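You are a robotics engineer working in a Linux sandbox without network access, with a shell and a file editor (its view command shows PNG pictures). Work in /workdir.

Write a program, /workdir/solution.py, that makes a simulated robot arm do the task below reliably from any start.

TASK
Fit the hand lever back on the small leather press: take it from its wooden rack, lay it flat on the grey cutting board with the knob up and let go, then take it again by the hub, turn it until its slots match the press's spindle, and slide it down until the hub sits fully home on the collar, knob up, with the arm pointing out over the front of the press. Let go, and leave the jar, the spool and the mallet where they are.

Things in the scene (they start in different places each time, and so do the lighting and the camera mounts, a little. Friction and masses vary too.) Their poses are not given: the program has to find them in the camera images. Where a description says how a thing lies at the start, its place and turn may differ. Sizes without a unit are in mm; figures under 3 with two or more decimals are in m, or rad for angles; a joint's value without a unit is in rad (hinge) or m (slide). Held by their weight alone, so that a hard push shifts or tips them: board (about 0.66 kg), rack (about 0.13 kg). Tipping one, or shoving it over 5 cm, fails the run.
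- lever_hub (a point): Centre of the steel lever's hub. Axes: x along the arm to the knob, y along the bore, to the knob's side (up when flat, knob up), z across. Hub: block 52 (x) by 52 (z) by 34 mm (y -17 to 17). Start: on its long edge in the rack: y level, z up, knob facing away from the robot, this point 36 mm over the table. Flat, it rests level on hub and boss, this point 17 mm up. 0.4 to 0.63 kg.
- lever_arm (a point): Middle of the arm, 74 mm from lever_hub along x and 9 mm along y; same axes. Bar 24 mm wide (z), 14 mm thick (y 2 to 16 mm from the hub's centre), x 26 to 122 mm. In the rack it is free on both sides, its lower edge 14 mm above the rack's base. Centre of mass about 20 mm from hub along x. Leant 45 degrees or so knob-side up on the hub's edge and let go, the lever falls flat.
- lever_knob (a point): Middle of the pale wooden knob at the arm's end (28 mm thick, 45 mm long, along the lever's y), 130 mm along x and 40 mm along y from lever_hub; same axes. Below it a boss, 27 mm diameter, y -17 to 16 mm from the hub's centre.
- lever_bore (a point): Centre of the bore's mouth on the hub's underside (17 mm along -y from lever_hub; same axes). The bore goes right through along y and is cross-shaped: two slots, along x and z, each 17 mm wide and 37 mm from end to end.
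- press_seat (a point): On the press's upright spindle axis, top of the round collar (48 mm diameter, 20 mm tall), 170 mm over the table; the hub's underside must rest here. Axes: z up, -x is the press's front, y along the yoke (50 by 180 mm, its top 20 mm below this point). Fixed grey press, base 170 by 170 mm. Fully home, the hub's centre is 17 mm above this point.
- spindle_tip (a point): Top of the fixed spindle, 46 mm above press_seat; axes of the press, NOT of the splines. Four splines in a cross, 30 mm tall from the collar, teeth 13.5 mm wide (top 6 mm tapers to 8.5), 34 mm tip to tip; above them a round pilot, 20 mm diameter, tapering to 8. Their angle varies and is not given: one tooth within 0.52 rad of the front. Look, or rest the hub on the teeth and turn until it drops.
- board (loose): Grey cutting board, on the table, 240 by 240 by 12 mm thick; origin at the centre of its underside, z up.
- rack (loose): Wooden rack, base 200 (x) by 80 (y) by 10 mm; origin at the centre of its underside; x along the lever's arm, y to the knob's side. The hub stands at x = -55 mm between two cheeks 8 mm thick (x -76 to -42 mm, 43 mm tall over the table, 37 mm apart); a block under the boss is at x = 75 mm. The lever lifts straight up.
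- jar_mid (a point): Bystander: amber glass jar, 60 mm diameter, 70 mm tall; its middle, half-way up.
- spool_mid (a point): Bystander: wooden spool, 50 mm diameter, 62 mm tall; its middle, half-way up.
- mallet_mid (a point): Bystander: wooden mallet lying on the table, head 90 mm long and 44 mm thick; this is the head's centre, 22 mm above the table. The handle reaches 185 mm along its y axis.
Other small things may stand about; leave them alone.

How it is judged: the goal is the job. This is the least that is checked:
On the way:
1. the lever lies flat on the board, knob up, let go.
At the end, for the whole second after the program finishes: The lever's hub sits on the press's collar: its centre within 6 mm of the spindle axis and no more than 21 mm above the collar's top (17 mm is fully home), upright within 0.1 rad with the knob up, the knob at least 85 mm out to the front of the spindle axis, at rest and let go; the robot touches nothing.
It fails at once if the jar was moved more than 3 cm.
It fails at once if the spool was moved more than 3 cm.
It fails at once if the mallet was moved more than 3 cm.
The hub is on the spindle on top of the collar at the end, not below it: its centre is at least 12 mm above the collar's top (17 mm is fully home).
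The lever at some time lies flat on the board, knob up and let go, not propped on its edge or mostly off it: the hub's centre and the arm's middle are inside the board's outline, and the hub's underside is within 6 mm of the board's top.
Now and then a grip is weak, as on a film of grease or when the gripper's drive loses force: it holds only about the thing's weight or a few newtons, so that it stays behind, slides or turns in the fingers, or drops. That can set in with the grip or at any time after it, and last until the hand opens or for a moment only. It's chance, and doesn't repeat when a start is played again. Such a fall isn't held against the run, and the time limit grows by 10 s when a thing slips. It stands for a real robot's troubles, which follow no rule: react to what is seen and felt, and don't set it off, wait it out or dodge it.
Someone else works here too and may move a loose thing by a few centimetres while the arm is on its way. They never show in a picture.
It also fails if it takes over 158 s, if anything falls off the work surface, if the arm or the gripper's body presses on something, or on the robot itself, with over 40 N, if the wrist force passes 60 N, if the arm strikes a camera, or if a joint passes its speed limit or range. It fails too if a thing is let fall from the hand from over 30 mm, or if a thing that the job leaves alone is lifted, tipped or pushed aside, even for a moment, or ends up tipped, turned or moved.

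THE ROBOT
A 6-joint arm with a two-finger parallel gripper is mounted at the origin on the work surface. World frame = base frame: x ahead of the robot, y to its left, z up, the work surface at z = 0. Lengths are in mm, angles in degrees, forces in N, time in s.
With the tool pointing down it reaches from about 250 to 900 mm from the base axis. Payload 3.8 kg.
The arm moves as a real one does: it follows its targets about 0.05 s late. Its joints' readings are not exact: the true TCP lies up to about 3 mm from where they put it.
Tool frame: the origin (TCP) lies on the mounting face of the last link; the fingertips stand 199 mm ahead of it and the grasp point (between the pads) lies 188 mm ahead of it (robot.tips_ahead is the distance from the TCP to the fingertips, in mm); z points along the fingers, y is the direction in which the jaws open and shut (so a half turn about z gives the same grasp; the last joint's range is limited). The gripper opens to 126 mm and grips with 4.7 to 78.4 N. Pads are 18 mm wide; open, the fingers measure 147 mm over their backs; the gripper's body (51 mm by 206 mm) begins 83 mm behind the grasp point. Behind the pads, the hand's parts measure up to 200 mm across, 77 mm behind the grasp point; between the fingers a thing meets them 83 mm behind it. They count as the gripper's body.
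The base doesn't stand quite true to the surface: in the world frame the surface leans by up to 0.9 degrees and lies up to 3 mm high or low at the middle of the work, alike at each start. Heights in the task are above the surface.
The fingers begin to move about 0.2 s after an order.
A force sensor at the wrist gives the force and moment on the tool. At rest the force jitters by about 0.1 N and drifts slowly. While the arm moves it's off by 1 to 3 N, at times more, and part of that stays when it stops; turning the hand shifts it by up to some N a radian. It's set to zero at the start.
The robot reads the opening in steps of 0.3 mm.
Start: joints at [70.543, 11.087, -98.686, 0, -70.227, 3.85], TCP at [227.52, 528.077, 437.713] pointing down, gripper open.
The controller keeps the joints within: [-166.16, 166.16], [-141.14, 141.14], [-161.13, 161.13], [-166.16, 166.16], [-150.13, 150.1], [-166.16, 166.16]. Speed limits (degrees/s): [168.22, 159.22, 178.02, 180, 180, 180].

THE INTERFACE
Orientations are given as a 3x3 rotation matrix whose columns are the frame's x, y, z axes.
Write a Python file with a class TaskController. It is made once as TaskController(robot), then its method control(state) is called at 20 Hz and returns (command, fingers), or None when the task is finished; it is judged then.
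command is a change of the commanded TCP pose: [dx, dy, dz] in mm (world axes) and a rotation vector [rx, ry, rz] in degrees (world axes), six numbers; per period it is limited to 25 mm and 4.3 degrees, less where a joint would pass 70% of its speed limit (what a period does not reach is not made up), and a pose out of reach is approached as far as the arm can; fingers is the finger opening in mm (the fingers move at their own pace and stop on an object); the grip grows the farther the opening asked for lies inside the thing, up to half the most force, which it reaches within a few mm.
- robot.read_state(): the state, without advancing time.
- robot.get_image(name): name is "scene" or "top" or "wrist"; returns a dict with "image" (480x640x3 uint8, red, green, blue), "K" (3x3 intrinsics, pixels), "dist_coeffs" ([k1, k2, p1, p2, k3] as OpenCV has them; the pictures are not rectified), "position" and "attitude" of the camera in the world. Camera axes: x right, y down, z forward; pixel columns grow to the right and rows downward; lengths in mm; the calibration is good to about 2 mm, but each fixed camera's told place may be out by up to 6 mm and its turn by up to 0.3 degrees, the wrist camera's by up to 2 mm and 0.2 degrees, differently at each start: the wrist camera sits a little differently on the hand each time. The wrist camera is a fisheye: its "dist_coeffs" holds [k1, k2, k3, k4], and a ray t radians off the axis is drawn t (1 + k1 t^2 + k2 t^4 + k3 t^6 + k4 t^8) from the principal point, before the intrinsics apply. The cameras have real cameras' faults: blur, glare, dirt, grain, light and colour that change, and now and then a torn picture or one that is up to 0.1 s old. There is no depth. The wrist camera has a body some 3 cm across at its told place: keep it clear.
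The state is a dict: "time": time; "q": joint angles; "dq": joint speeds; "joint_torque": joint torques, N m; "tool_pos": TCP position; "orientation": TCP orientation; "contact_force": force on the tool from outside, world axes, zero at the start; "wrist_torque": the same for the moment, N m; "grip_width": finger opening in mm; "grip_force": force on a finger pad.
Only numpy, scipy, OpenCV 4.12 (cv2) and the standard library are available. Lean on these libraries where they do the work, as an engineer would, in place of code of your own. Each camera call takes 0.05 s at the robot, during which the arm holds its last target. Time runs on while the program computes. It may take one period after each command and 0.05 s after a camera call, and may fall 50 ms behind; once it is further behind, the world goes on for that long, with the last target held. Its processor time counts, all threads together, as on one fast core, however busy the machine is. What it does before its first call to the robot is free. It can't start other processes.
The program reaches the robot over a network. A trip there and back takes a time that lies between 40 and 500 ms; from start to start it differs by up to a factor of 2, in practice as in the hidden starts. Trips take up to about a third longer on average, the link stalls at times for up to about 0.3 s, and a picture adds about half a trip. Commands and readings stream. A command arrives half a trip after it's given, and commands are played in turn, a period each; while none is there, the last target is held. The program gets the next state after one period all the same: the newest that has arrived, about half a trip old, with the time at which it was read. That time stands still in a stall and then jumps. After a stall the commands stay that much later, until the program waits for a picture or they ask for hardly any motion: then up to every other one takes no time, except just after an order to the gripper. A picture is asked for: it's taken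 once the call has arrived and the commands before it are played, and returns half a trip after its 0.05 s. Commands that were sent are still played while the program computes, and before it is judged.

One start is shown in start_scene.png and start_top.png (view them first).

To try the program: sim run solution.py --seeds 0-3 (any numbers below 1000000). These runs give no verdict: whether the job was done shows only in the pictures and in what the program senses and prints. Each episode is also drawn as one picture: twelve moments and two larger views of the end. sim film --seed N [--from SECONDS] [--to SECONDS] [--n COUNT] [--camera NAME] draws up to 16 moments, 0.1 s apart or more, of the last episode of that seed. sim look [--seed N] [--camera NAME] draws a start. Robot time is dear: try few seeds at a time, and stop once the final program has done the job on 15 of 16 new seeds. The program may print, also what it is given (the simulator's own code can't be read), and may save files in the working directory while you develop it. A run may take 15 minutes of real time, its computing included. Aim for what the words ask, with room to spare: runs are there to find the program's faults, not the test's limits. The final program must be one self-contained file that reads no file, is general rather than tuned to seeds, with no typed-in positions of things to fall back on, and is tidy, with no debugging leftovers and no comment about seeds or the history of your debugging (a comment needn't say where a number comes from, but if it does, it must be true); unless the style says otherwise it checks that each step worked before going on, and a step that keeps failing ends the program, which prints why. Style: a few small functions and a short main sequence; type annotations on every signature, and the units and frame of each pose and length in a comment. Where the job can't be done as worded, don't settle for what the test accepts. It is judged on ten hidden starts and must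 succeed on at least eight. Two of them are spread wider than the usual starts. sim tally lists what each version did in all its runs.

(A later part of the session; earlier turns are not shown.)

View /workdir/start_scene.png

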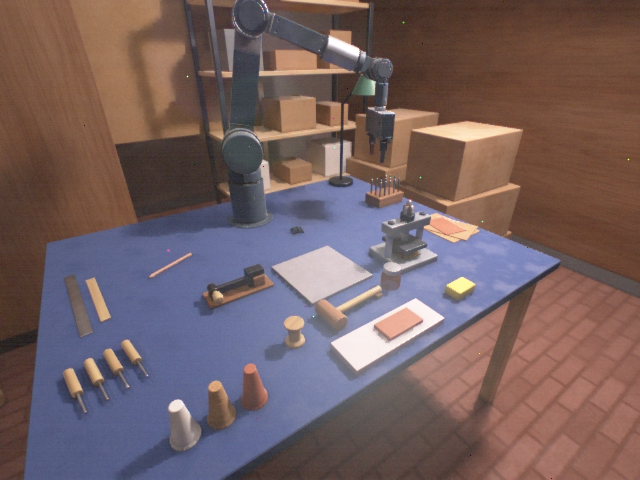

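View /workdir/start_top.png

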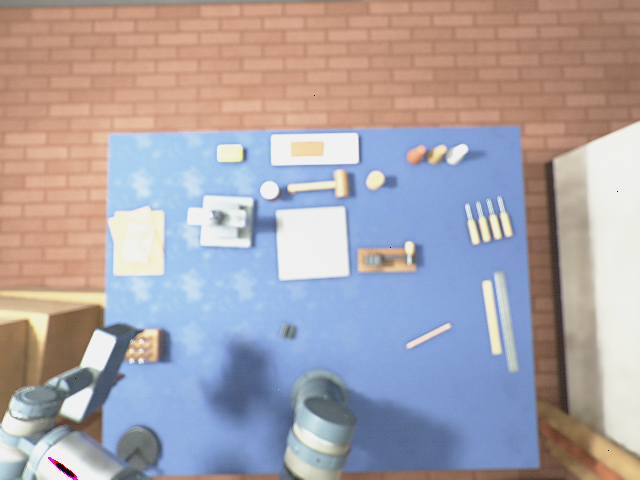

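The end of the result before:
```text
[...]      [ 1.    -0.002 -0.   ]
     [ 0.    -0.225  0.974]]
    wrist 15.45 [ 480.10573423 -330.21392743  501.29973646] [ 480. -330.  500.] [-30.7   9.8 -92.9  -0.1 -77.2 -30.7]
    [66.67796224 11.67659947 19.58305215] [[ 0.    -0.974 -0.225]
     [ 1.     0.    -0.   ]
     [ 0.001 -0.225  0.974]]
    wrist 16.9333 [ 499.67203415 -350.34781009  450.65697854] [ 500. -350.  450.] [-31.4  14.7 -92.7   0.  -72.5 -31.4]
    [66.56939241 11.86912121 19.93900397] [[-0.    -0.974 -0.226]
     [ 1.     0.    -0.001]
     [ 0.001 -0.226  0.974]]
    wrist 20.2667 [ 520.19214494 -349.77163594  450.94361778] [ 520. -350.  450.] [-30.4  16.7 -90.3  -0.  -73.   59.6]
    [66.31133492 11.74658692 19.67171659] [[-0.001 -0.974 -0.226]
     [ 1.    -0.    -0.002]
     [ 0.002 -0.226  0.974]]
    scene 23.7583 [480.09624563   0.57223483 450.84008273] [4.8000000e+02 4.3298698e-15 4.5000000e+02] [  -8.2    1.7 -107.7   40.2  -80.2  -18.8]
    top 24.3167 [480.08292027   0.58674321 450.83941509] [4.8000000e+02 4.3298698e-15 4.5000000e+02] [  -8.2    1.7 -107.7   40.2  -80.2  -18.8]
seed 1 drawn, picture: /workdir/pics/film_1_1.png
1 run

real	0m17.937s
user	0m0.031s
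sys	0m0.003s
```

```bash
cd /workdir; python3 -c "
import cv2,numpy as np
im=[cv2.imread(f'd/p{i}.png') for i in range(4,13)]
cv2.imwrite('m.png',np.vstack([np.hstack(im[:3]),np.hstack(im[3:6]),np.hstack(im[6:9])]))"
```

View /workdir/m.png

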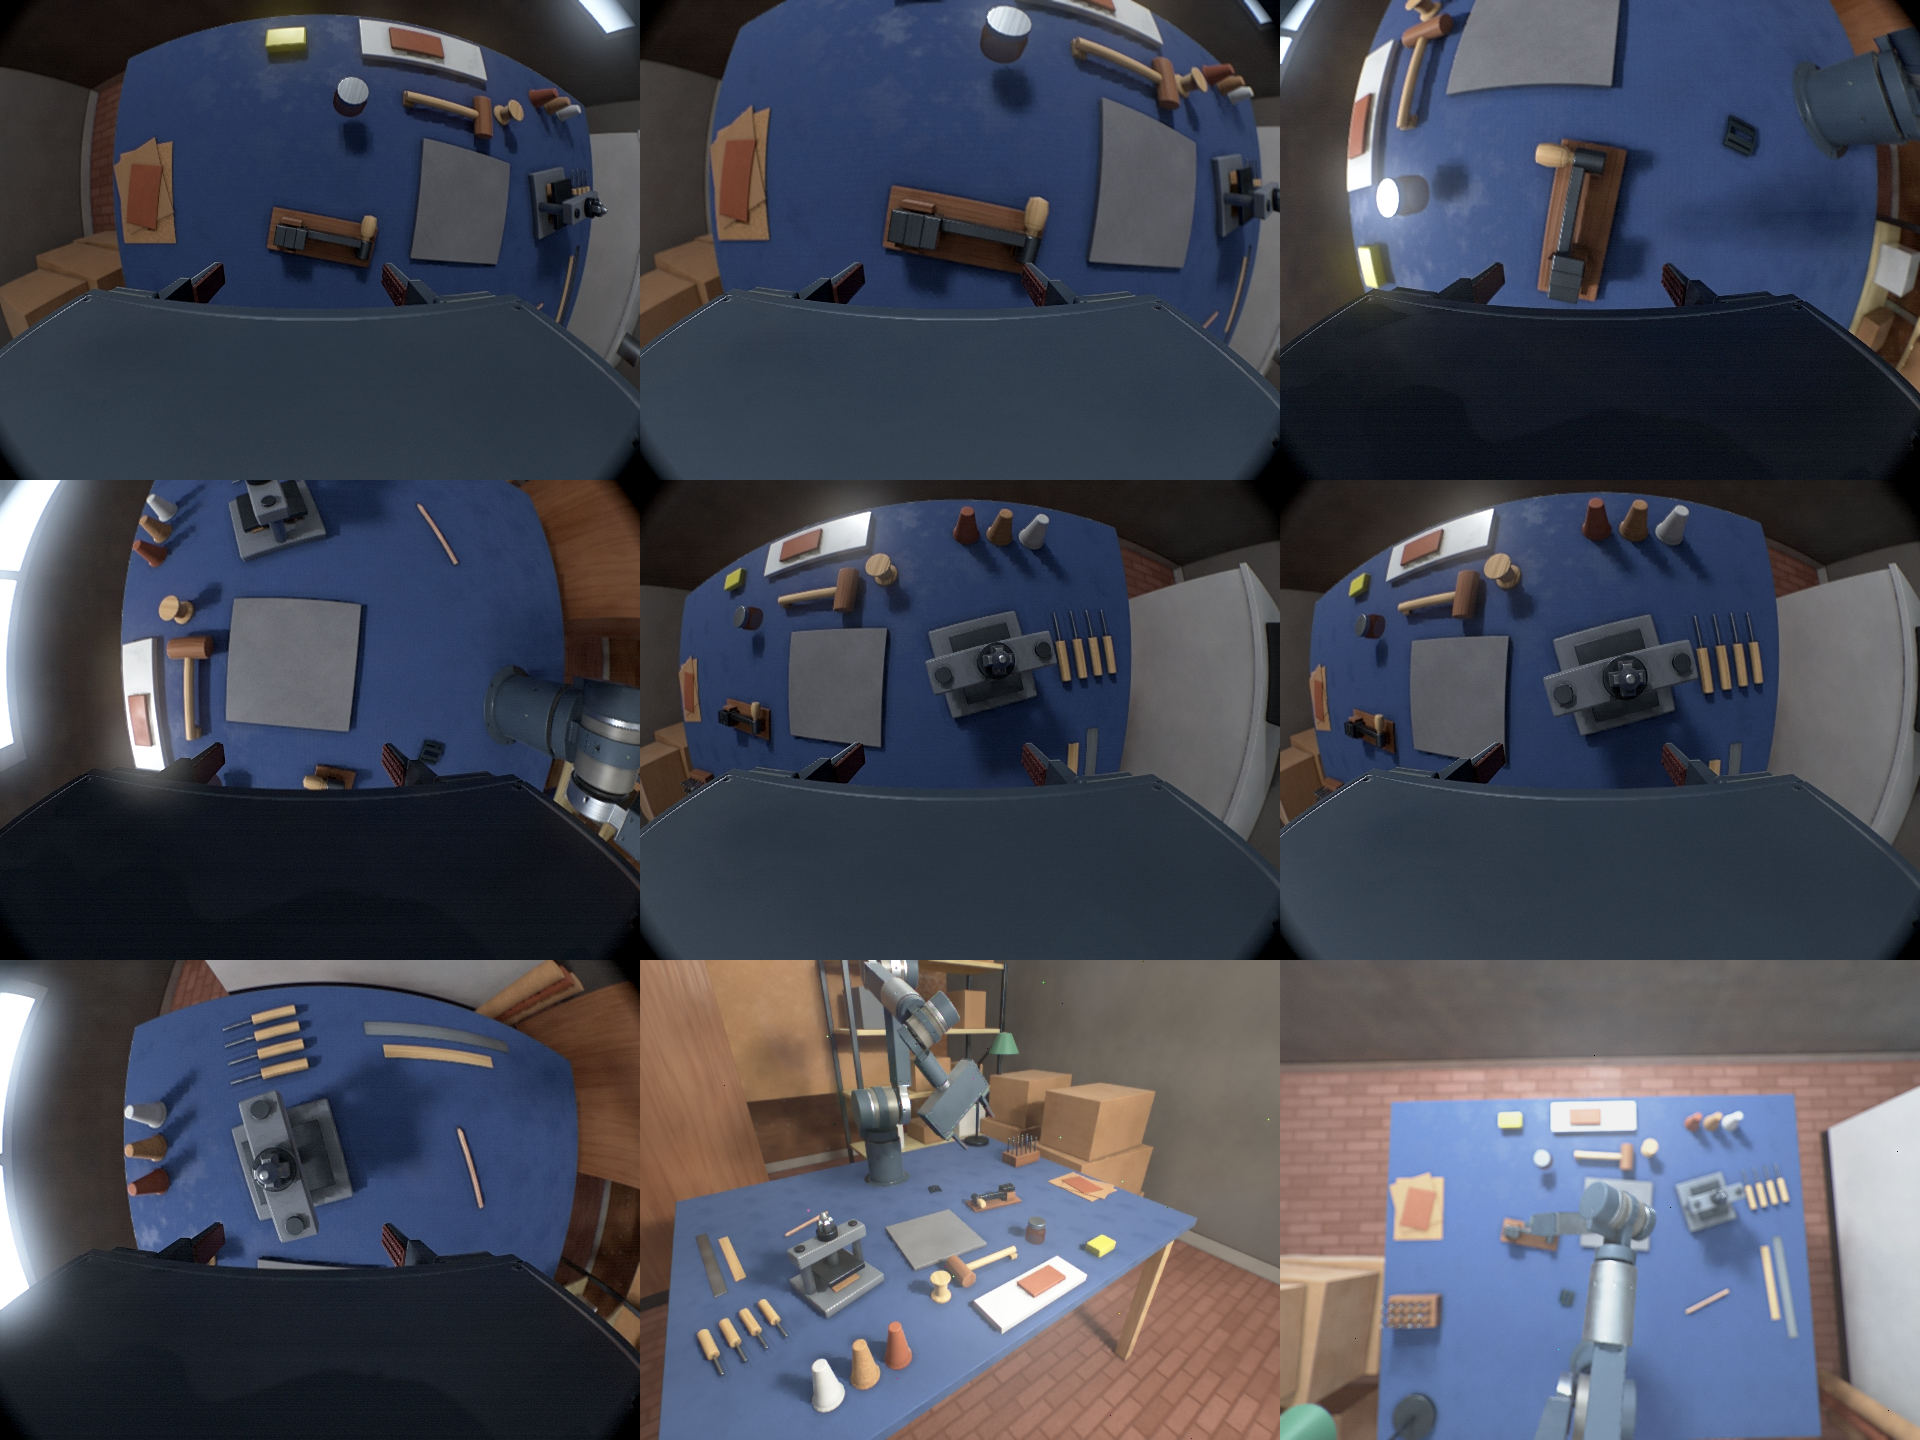

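```bash
cd /workdir; cat > k.py <<'E'
import cv2,numpy as np,pickle
def c(f,x,y,w=160,g=.7): 
    a=cv2.imread(f)[y-w//2:y+w//2,x-w//2:x+w//2]; return (255*(cv2.resize(a,(600,600),interpolation=cv2.INTER_CUBIC)/255)**g).astype('u1')
cv2.imwrite('m.png',np.vstack([np.hstack([c('d/p9.png',342,195),c('d/p10.png',285,205),c('d/p11.png',195,300,120,1)]),np.hstack([c('d/p4.png',570,205,100),c('start_scene.png',403,235,90,1),c('d/p6.png',300,220,180)])]))
from scipy.spatial.transform import Rotation as Ro
from scipy.optimize import least_squares
log,im=pickle.load(open('d/probe.pk','rb'))
L=log[::4]
def R(a,v): return Ro.from_euler(a,v,degrees=True).as_matrix()
import itertools
for s4,s6,o in itertools.product((1,-1),(1,-1),(0,180)):
    A=[];b=[];e=0
    for s in L:
        q=s['q'];Rs=[R('z',q[0])]
        for a,v in(('y',q[1]),('y',-q[2]),('z',s4*q[3]),('y',-q[4]),('z',s6*q[5]+o)): Rs.append(Rs[-1]@R(a,v))
        e=max(e,abs(Rs[-1]-s['orientation']).max()); A.append(np.hstack(Rs));b.append(s['tool_pos'])
    if e<.05:
        A=np.vstack(A);b=np.hstack(b);x=np.linalg.lstsq(A,b,rcond=1e-6)[0];print(s4,s6,o,e,x.reshape(6,3).round(1),abs(A@x-b).max())
print([round(s['time'],3) for s in log[:40]])
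F=np.array([s['contact_force'] for s in log]);print(F[::15].round(1))
E
python3 k.py
```

View /workdir/m.png

```text
1 1 180 1.0824674490095276e-15 [[ -0.    5.1 309.6]
 [  0.    5.1 459.8]
 [  0.    5.1 257.8]
 [ -0.  -27.  257.8]
 [ -0.  -27.   74.3]
 [  0.    0.   74.3]] 7.958078640513122e-13
[0.0, 1.558, 1.608, 1.65, 1.692, 1.758, 1.808, 1.867, 1.917, 1.933, 1.975, 2.017, 2.108, 2.167, 2.217, 2.25, 2.308, 2.358, 2.417, 2.467, 2.517, 2.558, 2.608, 2.642, 2.692, 2.758, 2.808, 2.867, 2.917, 2.95, 3.017, 3.058, 3.1, 3.15, 3.2, 3.258, 3.317, 3.358, 3.4, 3.458]
[[ 0.   0.   0. ]
 [ 1.   1.2 -0.8]
 [-2.5 -1.  -0.5]
 [-3.5 -0.1 -0.4]
 [-4.1  0.6  0.9]
 [-5.1 -0.1 -0. ]
 [-5.6  0.7 -0.4]
 [-6.2  2.9  1.1]
 [-6.6  5.5 -0.4]
 [-6.5  6.7 -0.1]
 [-7.5  7.3 -0.6]
 [-5.9  5.7  0.2]
 [-5.2  6.2  0.9]
 [-6.4  1.8 -0.2]
 [-5.4 -0.1 -0.7]
 [-4.6  0.  -0.4]
 [-4.8 -0.1 -0.1]
 [-4.4  0.4  0.3]
 [-7.3  3.2  0.1]
 [-6.   5.7 -0.5]
 [-6.4  5.4 -0.1]
 [-6.7  2.8  0.4]
 [-5.   0.2 -2.2]
 [-4.4 -0.7 -2.4]]
```

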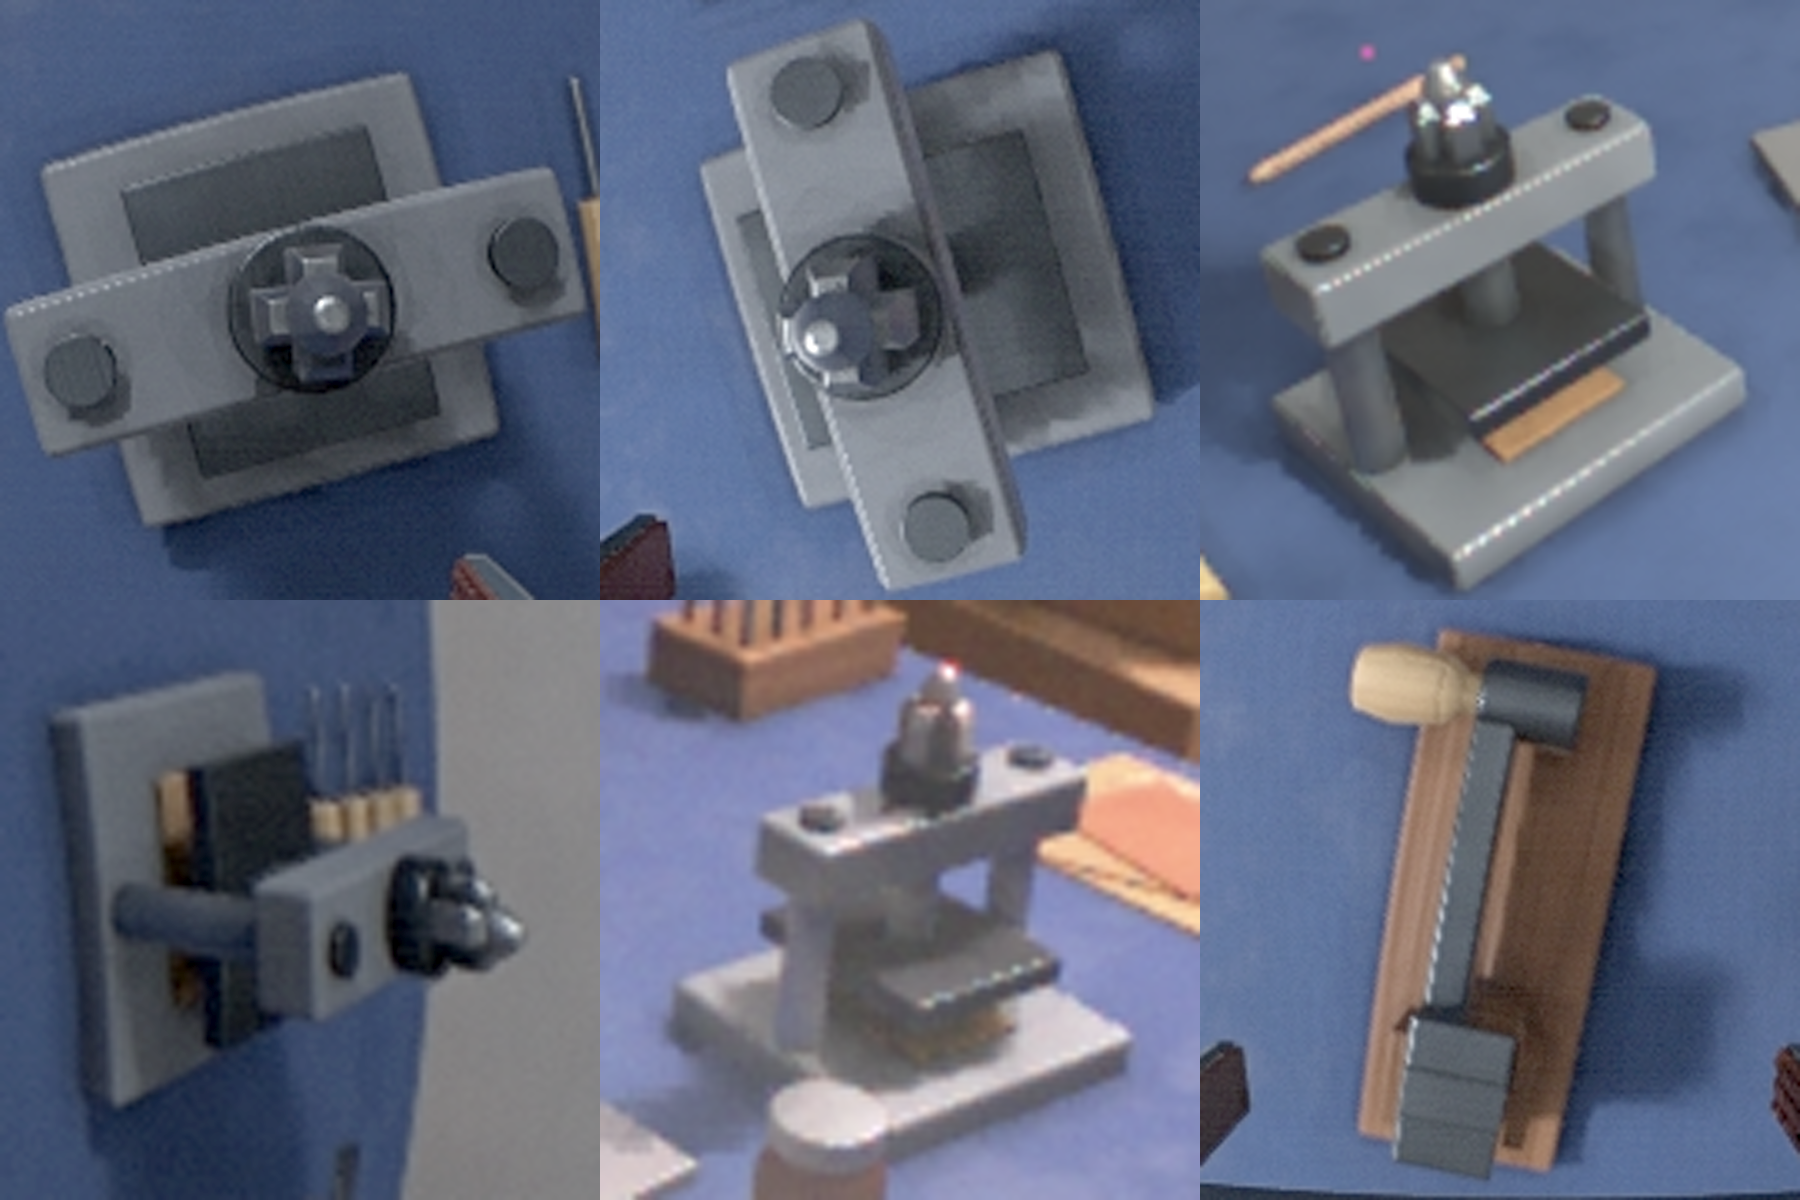

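```bash
cd /workdir; for s in $(seq 7 30); do sim look --seed $s --camera top >/dev/null; done
cat > a_vision.py <<'E'
"""Take the hand lever from its rack, lay it flat on the board, and fit it on the press.

Lengths are in mm, angles in degrees, forces in N, times in s. A pose is a 4x4 matrix that
takes a thing's own frame to the world frame, unless its comment names another frame.
The lever's frame is lever_hub, the press's is press_seat, the tool's is the TCP.
"""
from typing import Any, Generator, Iterable, NamedTuple, Optional, Sequence

import cv2
import numpy as np
from numpy.typing import ArrayLike
from scipy.spatial import ConvexHull
from scipy.spatial.transform import Rotation

cv2.setNumThreads(1)

Array = np.ndarray
Command = tuple[Array, float]  # TCP step (mm and degrees, world axes), finger opening (mm)
Steps = Generator[Command, None, Any]  # yields one command per control period


class StepFailed(Exception):
    """A step did not have the effect it should have had."""


# ---------------------------------------------------------------- geometry

def pose(at: ArrayLike = (0, 0, 0), yaw: float = 0, pitch: float = 0, roll: float = 0) -> Array:
    """Pose from a position (mm) and z-y-x Euler angles (degrees) in the parent frame."""
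    matrix = np.eye(4)
    matrix[:3, :3] = Rotation.from_euler("ZYX", [yaw, pitch, roll], degrees=True).as_matrix()
    matrix[:3, 3] = at
    return matrix


def moved(frame: Array, shift: ArrayLike, turn: ArrayLike = (0, 0, 0)) -> Array:
    """The pose shifted (mm) and turned about its origin (rotation vector, degrees), world axes."""
    matrix = frame.copy()
    matrix[:3, :3] = Rotation.from_rotvec(turn, degrees=True).as_matrix() @ frame[:3, :3]
    matrix[:3, 3] += shift
    return matrix


def at_height(frame: Array, z: float) -> Array:
    """The pose moved straight up or down to world height z (mm)."""
    return moved(frame, (0, 0, z - frame[2, 3]))


def difference(start: Array, end: Array) -> Array:
    """Shift (mm) and rotation vector (degrees) from one pose to another, world axes."""
    turn = Rotation.from_matrix(end[:3, :3] @ start[:3, :3].T).as_rotvec(degrees=True)
    return np.r_[end[:3, 3] - start[:3, 3], turn]


def apply(frame: Array, points: ArrayLike) -> Array:
    """Points (mm) of a frame, expressed in its parent frame."""
    return np.asarray(points, float) @ frame[:3, :3].T + frame[:3, 3]


def heading(vector: Array) -> float:
    """Direction (degrees) of a vector about z, from x."""
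    return float(np.degrees(np.arctan2(vector[1], vector[0])))


def wrap(angle: float) -> float:
    """The same angle within -180..180 degrees."""
    return (angle + 180) % 360 - 180


# ---------------------------------------------------------------- shapes of the things

WOOD, STEEL, GREY = (1, 0, 0), (0, 1, 1), (0, 0, 1)  # as (warm, dark and neutral, neutral)


class Part:
    """A convex solid, with points sampled along its edges (mm, frame of the thing)."""

    def __init__(self, corners: ArrayLike, colour: tuple[int, int, int]) -> None:
        self.corners, self.colour = np.array(corners, float), colour
        hull = ConvexHull(self.corners)
        self.planes = np.unique(hull.equations.round(6), axis=0)
        samples = []  # point, direction of its edge, normals of the two faces that meet there
        for face, neighbours in enumerate(hull.neighbors):
            for opposite, other in enumerate(neighbours):
                normals = hull.equations[[face, other], :3]
                if other > face and normals[0] @ normals[1] < 0.9999:
                    a, b = self.corners[np.delete(hull.simplices[face], opposite)]
                    length = np.linalg.norm(b - a)
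                    count = int(np.clip(length / 2.5, 1, 40))
                    samples += [(a + (b - a) * (i + 0.5) / count, (b - a) / length, *normals)
                                for i in range(count)]
        self.samples = np.array(samples)

    def hides(self, points: Array, eye: Array) -> Array:
        """Which points touch this part or lie behind it, seen from eye (mm, thing's frame)."""
        outside = points @ self.planes[:, :3].T + self.planes[:, 3] - 0.1
        rate = (eye - points) @ self.planes[:, :3].T + 1e-9
        enters = np.where(rate < 0, -outside / rate, 0).max(axis=1, initial=0)
        leaves = np.where(rate > 0, -outside / rate, 1).min(axis=1, initial=1)
        return enters < leaves


def box(x: Sequence[float], y: Sequence[float], z: Sequence[float],
        colour: tuple[int, int, int]) -> Part:
    """A block over the given ranges (mm, frame of the thing)."""
    return Part([(i, j, k) for i in x for j in y for k in z], colour)


def turned(axis: Array, profile: Sequence[tuple[float, float]],
           colour: tuple[int, int, int]) -> Part:
    """A round part about z of the pose axis (thing's frame), from (z, radius) pairs in mm."""
    angles = np.linspace(0, 2 * np.pi, 28, endpoint=False)
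    rings = [(r * np.cos(a), r * np.sin(a), z) for z, r in profile for a in angles]
    return Part(apply(axis, rings), colour)


# The lever, and the rack around it: mm, lever frame.
LEVER = [box((8.5 * i, 26 * i), (-17, 17), (8.5 * k, 26 * k), STEEL)
         for i in (-1, 1) for k in (-1, 1)]
LEVER += [box((18.5 * i, 26 * i), (-17, 17), (-8.5, 8.5), STEEL) for i in (-1, 1)]
LEVER += [box((-8.5, 8.5), (-17, 17), (18.5 * k, 26 * k), STEEL) for k in (-1, 1)]
KNOB_AXIS = pose((130, 0, 0), roll=-90)
LEVER += [box((26, 122), (2, 16), (-12, 12), STEEL),
          turned(KNOB_AXIS, [(-17, 13.5), (16, 13.5)], STEEL),
          turned(KNOB_AXIS, [(26, 9), (33, 13), (43, 14), (53, 13), (62, 9.5)], WOOD)]
RACK = [box((-45, 155), (-40, 40), (-36, -26), WOOD)]
# The board: mm, board frame.
BOARD = [box((-120, 120), (-120, 120), (0, 12), GREY)]
# The press's yoke with the collar and two bolt heads, then its base and platen: mm, press frame.
YOKE = [box((-25, 25), (-90, 90), (-48, -20), GREY), turned(pose(), [(-20, 24), (0, 24)], STEEL)]
YOKE += [turned(pose((0, y, 0)), [(-20, 11), (-16, 11)], STEEL) for y in (-70, 70)]
PRESS = YOKE + [box((-85, 85), (-85, 85), (-170, -150), GREY),
                box((-55, 55), (-50, 50), (-122, -110), STEEL)]
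# The gripper's body and its finger carriages, as they block the wrist camera: mm, tool frame.
HAND = box((-30, 27), (-250, 250), (20, 100), STEEL)


# ---------------------------------------------------------------- vision

class Match(NamedTuple):
    score: float  # 0 (nothing like it) to 1
    pose: Array


class View:
    """One picture with its camera model; tool is the TCP pose if it is the wrist camera's."""

    def __init__(self, shot: dict, tool: Optional[Array] = None, opening: float = 0) -> None:
        self.image = shot["image"].astype(np.float32)
        self.lens = np.array(shot["K"], float), np.array(shot["dist_coeffs"], float)
        self.camera = pose(shot["position"])
        self.camera[:3, :3] = shot["attitude"]
        self.model = cv2 if tool is None else cv2.fisheye
        self.tool = tool
        self.hand = [] if tool is None else [HAND] + [
            box((-12, 12), (side * (opening / 2 - 2), side * (opening / 2 + 20)), (100, 200), STEEL)
            for side in (-1, 1)]

    def project(self, points: Array) -> Array:
        """Pixels of world points (mm)."""
        local = apply(np.linalg.inv(self.camera), points).reshape(-1, 1, 3)
        return self.model.projectPoints(local, np.zeros(3), np.zeros(3), *self.lens)[0][:, 0]

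    def sees(self, points: Array) -> Array:
        """Which world points (mm) are inside the picture and not behind the hand."""
        pixels = self.project(points)
        seen = ((pixels > 8) & (pixels < np.array(self.image.shape[1::-1]) - 8)).all(axis=1)
        for part in self.hand:
            to_tool = np.linalg.inv(self.tool)
            seen &= ~part.hides(apply(to_tool, points), apply(to_tool, self.camera[:3, 3]))
        return seen

    def plan(self, corner: Array, cell: float, size: tuple[int, int]) -> Array:
        """The picture redrawn on a level grid of cell mm whose first point is corner (world)."""
        to_ray = self.camera[:3, :3].T @ np.c_[(cell, 0, 0), (0, cell, 0),
                                               corner - self.camera[:3, 3]]
        maps = self.model.initUndistortRectifyMap(*self.lens, np.eye(3), np.linalg.inv(to_ray),
                                                  size, cv2.CV_32FC1)
        return cv2.remap(self.materials(), *maps, cv2.INTER_LINEAR)

    def materials(self) -> Array:
        """Per pixel, 0 to 1: is it warm, dark and neutral, neutral? The blue table is none."""
        red, _, blue = cv2.split(cv2.GaussianBlur(self.image, (0, 0), 0.8) + 4)
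        warmth = cv2.log(red / blue)
        bluest = warmth[::4, ::4] <= np.percentile(warmth[::4, ::4], 15)
        table = np.median(blue[::4, ::4][bluest])
        warm = np.clip((warmth - 0.1) / 0.2, 0, 1)
        neutral = np.clip((warmth + 0.5) / 0.2, 0, 1) - warm
        return cv2.merge([warm, neutral * np.clip((0.95 - blue / table) / 0.3, 0, 1), neutral])

    def contrast(self, points: Array, along: Array, offsets: Array) -> tuple[Array, Array, Array]:
        """Pixels and normals of edge points (mm, world), and the colour slope offsets px away."""
        pixels = self.project(points)
        normals = (self.project(points + along) - pixels)[:, ::-1] * (1, -1)
        normals /= np.linalg.norm(normals, axis=1, keepdims=True) + 1e-9
        before, after = (
            cv2.remap(self.image, np.float32(pixels[:, None] + normals[:, None] * at[:, None]),
                      None, cv2.INTER_LINEAR) for at in (offsets - 0.8, offsets + 0.8))
        return pixels, normals, np.linalg.norm(np.sqrt(after) - np.sqrt(before), axis=2)


def template(parts: Sequence[Part], thing: Array, eye: Array, cell: float, half: int) -> Array:
    """The posed thing seen from eye (mm, world), on a level grid of cell mm about its origin."""
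    canvas = np.zeros((2 * half + 1, 2 * half + 1, 3), np.float32)
    for part in sorted(parts, key=lambda p: apply(thing, p.corners)[:, 2].max()):
        rays = apply(thing, part.corners) - eye
        flat = eye + rays * (thing[2, 3] - eye[2]) / rays[:, 2:] - thing[:3, 3]
        polygon = cv2.convexHull(np.int32((flat[:, :2] / cell + half) * 16))
        cv2.fillConvexPoly(canvas, polygon, part.colour, shift=4)
    return canvas


def search(view: View, parts: Sequence[Part], guess: Array, reach: ArrayLike,
           turns: Iterable[float], cell: float) -> Match:
    """Best colour match within reach (mm, world x and y) of a pose, over turns about world z."""
    channels = (1, 2) if parts[0].colour == GREY else (0, 1)
    half = int(200 / cell)
    margin = np.int32(np.broadcast_to(reach, 2) / cell)
    corner = guess[:3, 3] - np.r_[(margin + half) * cell, 0]
    plan = cv2.split(view.plan(corner, cell, tuple((2 * (margin + half) + 1).tolist())))
    best = Match(-1.0, guess)
    for turn in turns:
        thing = moved(guess, (0, 0, 0), (0, 0, turn))
        shape = cv2.split(template(parts, thing, view.camera[:3, 3], cell, half))
        scores = []
        for c in (c for c in channels if shape[c].any()):
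            kernel = shape[c] - cv2.blur(shape[c], (int(22 / cell) * 2 + 1,) * 2)
            kernel /= (kernel * shape[c]).sum()
            scores.append(cv2.matchTemplate(plan[c], kernel, cv2.TM_CCORR).clip(min=0))
        _, score, _, place = cv2.minMaxLoc(np.prod(scores, axis=0) ** (1 / len(scores)))
        if score > best.score:
            best = Match(score, moved(thing, np.r_[(place - margin) * cell, 0]))
    return best


def outline(view: View, parts: Sequence[Part], thing: Array) -> tuple[Array, Array]:
    """Visible silhouette points (mm, world) of the posed thing, and their edges' directions."""
    eye = apply(np.linalg.inv(thing), view.camera[:3, 3])
    samples = np.concatenate([part.samples for part in parts])
    owner = np.repeat(np.arange(len(parts)), [len(part.samples) for part in parts])
    rim = np.einsum("nfk,nk->nf", samples[:, 2:], eye - samples[:, 0]).prod(axis=1) < 0
    samples, owner = samples[rim], owner[rim]
    seen = view.sees(apply(thing, samples[:, 0]))
    for index, part in enumerate(parts):
        seen &= (owner == index) | ~part.hides(samples[:, 0], eye)
    return apply(thing, samples[seen, 0]), samples[seen, 1] @ thing[:3, :3].T


def edge_errors(view: View, parts: Sequence[Part], thing: Array, radius: float) -> Array:
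    """Per outline point: px to the picture's edge, its weight, px per mm and degree of pose."""
    points, along = outline(view, parts, thing)
    if len(points) < 20:
        raise StepFailed("the thing to be measured is out of the camera's sight")
    offsets = np.arange(-radius, radius + 0.1, 0.25)
    pixels, normals, slope = view.contrast(points, along, offsets)
    slope = cv2.GaussianBlur(slope, (7, 3), 0)
    peaks = slope * (slope >= cv2.dilate(slope, np.ones((1, 3))))
    peaks[:, [0, -1]] = 0
    peaks = peaks * np.exp(-0.7 * (offsets / radius) ** 2)
    nudges = [moved(thing, step[:3], step[3:]) @ np.linalg.inv(thing) for step in np.eye(6) / 10]
    rates = [10 * ((view.project(apply(n, points)) - pixels) * normals).sum(axis=1) for n in nudges]
    weights = np.clip(peaks.max(axis=1) - 0.3, 0, 1)
    return np.column_stack([offsets[peaks.argmax(axis=1)], weights, *rates])


def refine(views: Sequence[View], parts: Sequence[Part], guess: Array, slack: ArrayLike) -> Match:
    """Fit a pose to the pictures' edges; the score is the share of the outline that is found.

    slack is how far off the guess may be: shift in mm and turn in degrees, world axes.
    """
    thing, prior = guess, np.diag(2 / np.array(slack, float))
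    for radius in (9, 7, 5, 4, 3, 2.5, 2.5):
        rows = np.vstack([edge_errors(view, parts, thing, radius) for view in views])
        error, weight, rates, step = rows[:, 0], rows[:, 1], rows[:, 2:], np.zeros(6)
        for _ in range(4):
            trust = np.sqrt(weight / (1 + (4 * (error - rates @ step) / radius) ** 2) ** 2)
            step = np.linalg.lstsq(np.vstack([rates * trust[:, None], prior]),
                                   np.r_[error * trust, prior @ difference(thing, guess)])[0]
        thing = moved(thing, step[:3], step[3:])
    return Match(float(np.mean((np.abs(error) < 1.3) & (weight > 0.2))), thing)


def spline_turn(views: Sequence[View], press: Array) -> float:
    """Turn (degrees, about the press's z) of the spindle's teeth, from their outlines."""
    # One tooth's flanks and end at the top and the foot of its taper: mm, press frame.
    edges = [((x, side * y, z), (1, 0, 0)) for y, z in ((4.25, 30), (6.75, 24))
             for side in (-1, 1) for x in np.linspace(10, 16.5, 8)]
    edges += [((17, y, 24), (0, 1, 0)) for y in np.linspace(-6, 6, 10)]
    points, along = np.array(edges, float).transpose(1, 0, 2)
    turns = np.arange(-42, 42.1, 0.5)
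    scores = np.zeros(len(turns))
    for quarter in (0, 90, 180, 270):
        teeth = [press @ pose(yaw=turn + quarter) for turn in turns]
        placed = np.vstack([apply(tooth, points) for tooth in teeth])
        directions = np.vstack([along @ tooth[:3, :3].T for tooth in teeth])
        for view in views:
            slope = view.contrast(placed, directions, np.array([-0.5, 0, 0.5]))[2]
            scores += np.sqrt(slope).reshape(len(turns), -1).mean(axis=1)
    return float(turns[cv2.GaussianBlur(scores[None], (0, 0), 3).argmax()])


E
cat > t1.py <<'E'
from a_vision import *
import pickle,time
log,im=pickle.load(open('d/probe.pk','rb'))
def draw(v,parts,T,z=4,w=None):
    p=v.project(outline(v,parts,T)[0]); c=(p.min(0)+p.max(0))/2; w=(p.max(0)-p.min(0)).max()+30; z=600/w
    M=np.array([[z,0,300-z*c[0]],[0,z,300-z*c[1]]]); a=(255*(cv2.warpAffine(v.image,M,(600,600),flags=cv2.INTER_CUBIC).clip(0,255)/255)**.7).astype('u1')[...,::-1].copy()
    for q in p@M[:,:2].T+M[:,2]: cv2.circle(a,tuple(np.int32(q.round()).tolist()),1,(0,255,0),-1)
    return a
def f(m): return f"{m.score:.2f} {m.pose[:3,3].round(1)} {Rotation.from_matrix(m.pose[:3,:3]).as_euler('ZYX',degrees=True).round(1)}"
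def survey(v,parts,z,turns):
    m=search(v,parts,pose((520,0,z)),(280,560),turns,5); return search(v,parts,m.pose,50,range(-10,11,2),3)
if __name__=='__main__':
  out=[]
  for fn in ['start_top.png']+[f'pics/look_{i}.png' for i in range(1,32) if i!=7]:
    v=View(dict(im[0],image=cv2.imread(fn)[...,::-1])); t=time.time()
    a=cv2.imread(fn); s=''
    for parts,z,turns in((LEVER+RACK,36,range(-160,-19,8)),(BOARD,0,range(-45,45,6)),(PRESS,170,range(-56,57,8))):
        m=survey(v,parts,z,turns); s+=f(m)+' | '
        for q in v.project(outline(v,parts,m.pose)[0]): a[int(q[1]+.5),int(q[0]+.5)]=(0,255,0)
    print(s,round(time.time()-t,2)); out.append(a[140:330,140:520])
  cv2.imwrite('m.png',np.vstack([np.hstack(out[i:i+5]) for i in range(0,30,5)]))
  def W(i):
    s=im[i]['st'];T=pose(s['tool_pos']);T[:3,:3]=s['orientation'];return View(im[i],T,126)
  v=View(im[0]);L=survey(v,LEVER+RACK,36,range(-160,-19,8));P=survey(v,PRESS,170,range(-56,57,8))
  t=time.time();L=search(W(3),LEVER+RACK,L.pose,60,range(-21,22,3),2);print(f(L),time.time()-t)
  for ii in([3],[4],[5],[3,4,5]): t=time.time();M=refine([W(i) for i in ii],LEVER,L.pose,(10,10,5,3,3,10));print(f(M),time.time()-t)
  P=search(W(7),PRESS,P.pose,40,range(-12,13,2),2);print(f(P))
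  for ii in([7],[8],[9],[7,8,9],[7,8]): N=refine([W(i) for i in ii],YOKE,P.pose,(10,10,5,.5,.5,10));print(f(N),spline_turn([W(i) for i in ii],N.pose))
  cv2.imwrite('n.png',np.vstack([np.hstack([draw(W(i),LEVER+RACK,M.pose) for i in(3,4,5)]),np.hstack([draw(W(i),PRESS,N.pose) for i in(3,8,9)])]))
E
python3 t1.py
```

View /workdir/m.png

View /workdir/n.png

```text
0.52 [ 483. -196.   36.] [-90.   0.   0.] | 0.36 [558.  12.   0.] [3. 0. 0.] | 0.16 [629. 305. 170.] [-4.  0.  0.] |  0.16
0.45 [455. 293.  36.] [-102.    0.    0.] | 0.65 [510. -68.   0.] [-5.  0.  0.] | 0.54 [ 548. -381.  170.] [16.  0.  0.] |  0.16
0.48 [ 589. -140.   36.] [-98.   0.   0.] | 0.54 [423.  62.   0.] [1. 0. 0.] | 0.39 [477. 335. 170.] [-16.   0.   0.] |  0.15
0.50 [625. 260.  36.] [-106.    0.    0.] | 0.54 [537. -93.   0.] [-13.   0.   0.] | 0.53 [ 545. -351.  170.] [-2.  0.  0.] |  0.15
0.53 [ 555. -302.   36.] [-110.    0.    0.] | 0.47 [472.  67.   0.] [19.  0.  0.] | 0.27 [551. 360. 170.] [-18.   0.   0.] |  0.16
0.38 [563. 293.  36.] [-104.    0.    0.] | 0.74 [528. -72.   0.] [-5.  0.  0.] | 0.59 [ 497. -374.  170.] [-8.  0.  0.] |  0.15
0.46 [ 535. -337.   36.] [-112.    0.    0.] | 0.53 [502. -25.   0.] [-3.  0.  0.] | 0.49 [482. 292. 170.] [-6.  0.  0.] |  0.15
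0.39 [480. 335.  36.] [-88.   0.   0.] | 0.41 [475.  12.   0.] [5. 0. 0.] | 0.49 [ 442. -253.  170.] [-10.   0.   0.] |  0.16
0.55 [ 559. -272.   36.] [-98.   0.   0.] | 0.53 [448. -12.   0.] [-7.  0.  0.] | 0.52 [482. 246. 170.] [6. 0. 0.] |  0.16
0.48 [485. 293.  36.] [-80.   0.   0.] | 0.35 [473. -88.   0.] [-7.  0.  0.] | 0.45 [ 546. -381.  170.] [10.  0.  0.] |  0.15
0.54 [ 553. -215.   36.] [-82.   0.   0.] | 0.61 [535.  57.   0.] [1. 0. 0.] | 0.33 [545. 333. 170.] [-14.   0.   0.] |  0.15
0.28 [ 460. -152.   36.] [-102.    0.    0.] | 0.19 [ 614. -190.    0.] [-13.   0.   0.] | 0.10 [ 836. -343.  170.] [8. 0. 0.] |  0.15
0.62 [472. 430.  36.] [-100.    0.    0.] | 0.53 [497. -80.   0.] [-3.  0.  0.] | 0.54 [ 522. -351.  170.] [-14.   0.   0.] |  0.15
0.32 [625. 351.  36.] [-110.    0.    0.] | 0.40 [507.   5.   0.] [-9.  0.  0.] | 0.46 [ 546. -276.  170.] [-10.   0.   0.] |  0.16
0.54 [533. 295.  36.] [-84.   0.   0.] | 0.41 [486. -61.   0.] [-11.   0.   0.] | 0.50 [ 474. -350.  170.] [10.  0.  0.] |  0.15
0.54 [ 604. -168.   36.] [-92.   0.   0.] | 0.57 [440. 102.   0.] [5. 0. 0.] | 0.41 [548. 358. 170.] [-18.   0.   0.] |  0.15
0.49 [510. 243.  36.] [-82.   0.   0.] | 0.38 [395. -93.   0.] [-11.   0.   0.] | 0.41 [ 621. -229.  170.] [-4.  0.  0.] |  0.16
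0.59 [ 430. -310.   36.] [-104.    0.    0.] | 0.53 [593. -48.   0.] [-1.  0.  0.] | 0.41 [571. 302. 170.] [-8.  0.  0.] |  0.15
0.44 [510. 420.  36.] [-90.   0.   0.] | 0.50 [602.  42.   0.] [-7.  0.  0.] | 0.56 [ 520. -247.  170.] [-18.   0.   0.] |  0.15
0.40 [502. 370.  36.] [-96.   0.   0.] | 0.58 [450.  12.   0.] [-9.  0.  0.] | 0.52 [ 591. -362.  170.] [-16.   0.   0.] |  0.16
0.34 [610. 320.  36.] [-80.   0.   0.] | 0.72 [445. 105.   0.] [7. 0. 0.] | 0.41 [ 495. -229.  170.] [0. 0. 0.] |  0.16
0.52 [ 588. -165.   36.] [-106.    0.    0.] | 0.37 [438.  57.   0.] [-5.  0.  0.] | 0.27 [576. 290. 170.] [-12.   0.   0.] |  0.15
0.58 [585. 232.  36.] [-88.   0.   0.] | 0.31 [ 453. -135.    0.] [-11.   0.   0.] | 0.35 [ 490. -409.  170.] [6. 0. 0.] |  0.16
0.52 [ 540. -118.   36.] [-86.   0.   0.] | 0.46 [445.  72.   0.] [5. 0. 0.] | 0.32 [702. 208. 170.] [-16.   0.   0.] |  0.16
0.26 [487. 425.  36.] [-102.    0.    0.] | 0.30 [590. 409.   0.] [-3.  0.  0.] | 0.39 [ 545. -386.  170.] [-2.  0.  0.] |  0.15
0.62 [ 483. -325.   36.] [-84.   0.   0.] | 0.54 [440. -42.   0.] [-3.  0.  0.] | 0.49 [515. 282. 170.] [-4.  0.  0.] |  0.16
0.55 [ 545. -267.   36.] [-102.    0.    0.] | 0.80 [540. -15.   0.] [1. 0. 0.] | 0.39 [492. 234. 170.] [6. 0. 0.] |  0.16
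0.35 [560. 462.  36.] [-88.   0.   0.] | 0.61 [527. -78.   0.] [-19.   0.   0.] | 0.56 [ 479. -409.  170.] [-8.  0.  0.] |  0.15
0.53 [ 415. -163.   36.] [-64.   0.   0.] | 0.28 [441.  66.   0.] [-1.  0.  0.] | 0.25 [567. 409. 170.] [-18.   0.   0.] |  0.17
0.49 [ 465. -390.   36.] [-102.    0.    0.] | 0.22 [493. -10.   0.] [7. 0. 0.] | 0.19 [493. 289. 170.] [-6.  0.  0.] |  0.16
0.58 [ 530. -301.   36.] [-106.    0.    0.] | 0.57 [500. -46.   0.] [-9.  0.  0.] | 0.45 [525. 231. 170.] [4. 0. 0.] |  0.15
0.68 [461. 283.  36.] [-102.    0.    0.] 0.07054471969604492
0.91 [460.6 285.9  35.6] [-101.    -0.6   -1.7] 0.02861928939819336
0.81 [460.9 285.7  35.5] [-101.5   -1.    -0.9] 0.02740311622619629
0.71 [462.4 284.2  35.5] [-101.2    1.    -0.7] 0.02662372589111328
0.80 [460.1 285.8  37.8] [-100.8   -0.2   -5.2] 0.07765960693359375
0.69 [ 552. -389.  170.] [16.  0.  0.]
0.85 [ 553.8 -390.   170.8] [15.5  0.  -0. ] -8.5
0.85 [ 553.6 -389.8  169. ] [15.6 -0.   0.1] -9.5
0.91 [ 556.5 -390.6  168.3] [15.5  0.1  0. ] -9.0
0.71 [ 553.8 -390.   170.7] [15.5 -0.  -0. ] -8.5
0.84 [ 553.7 -389.8  169. ] [15.6 -0.   0.2] -9.0
```

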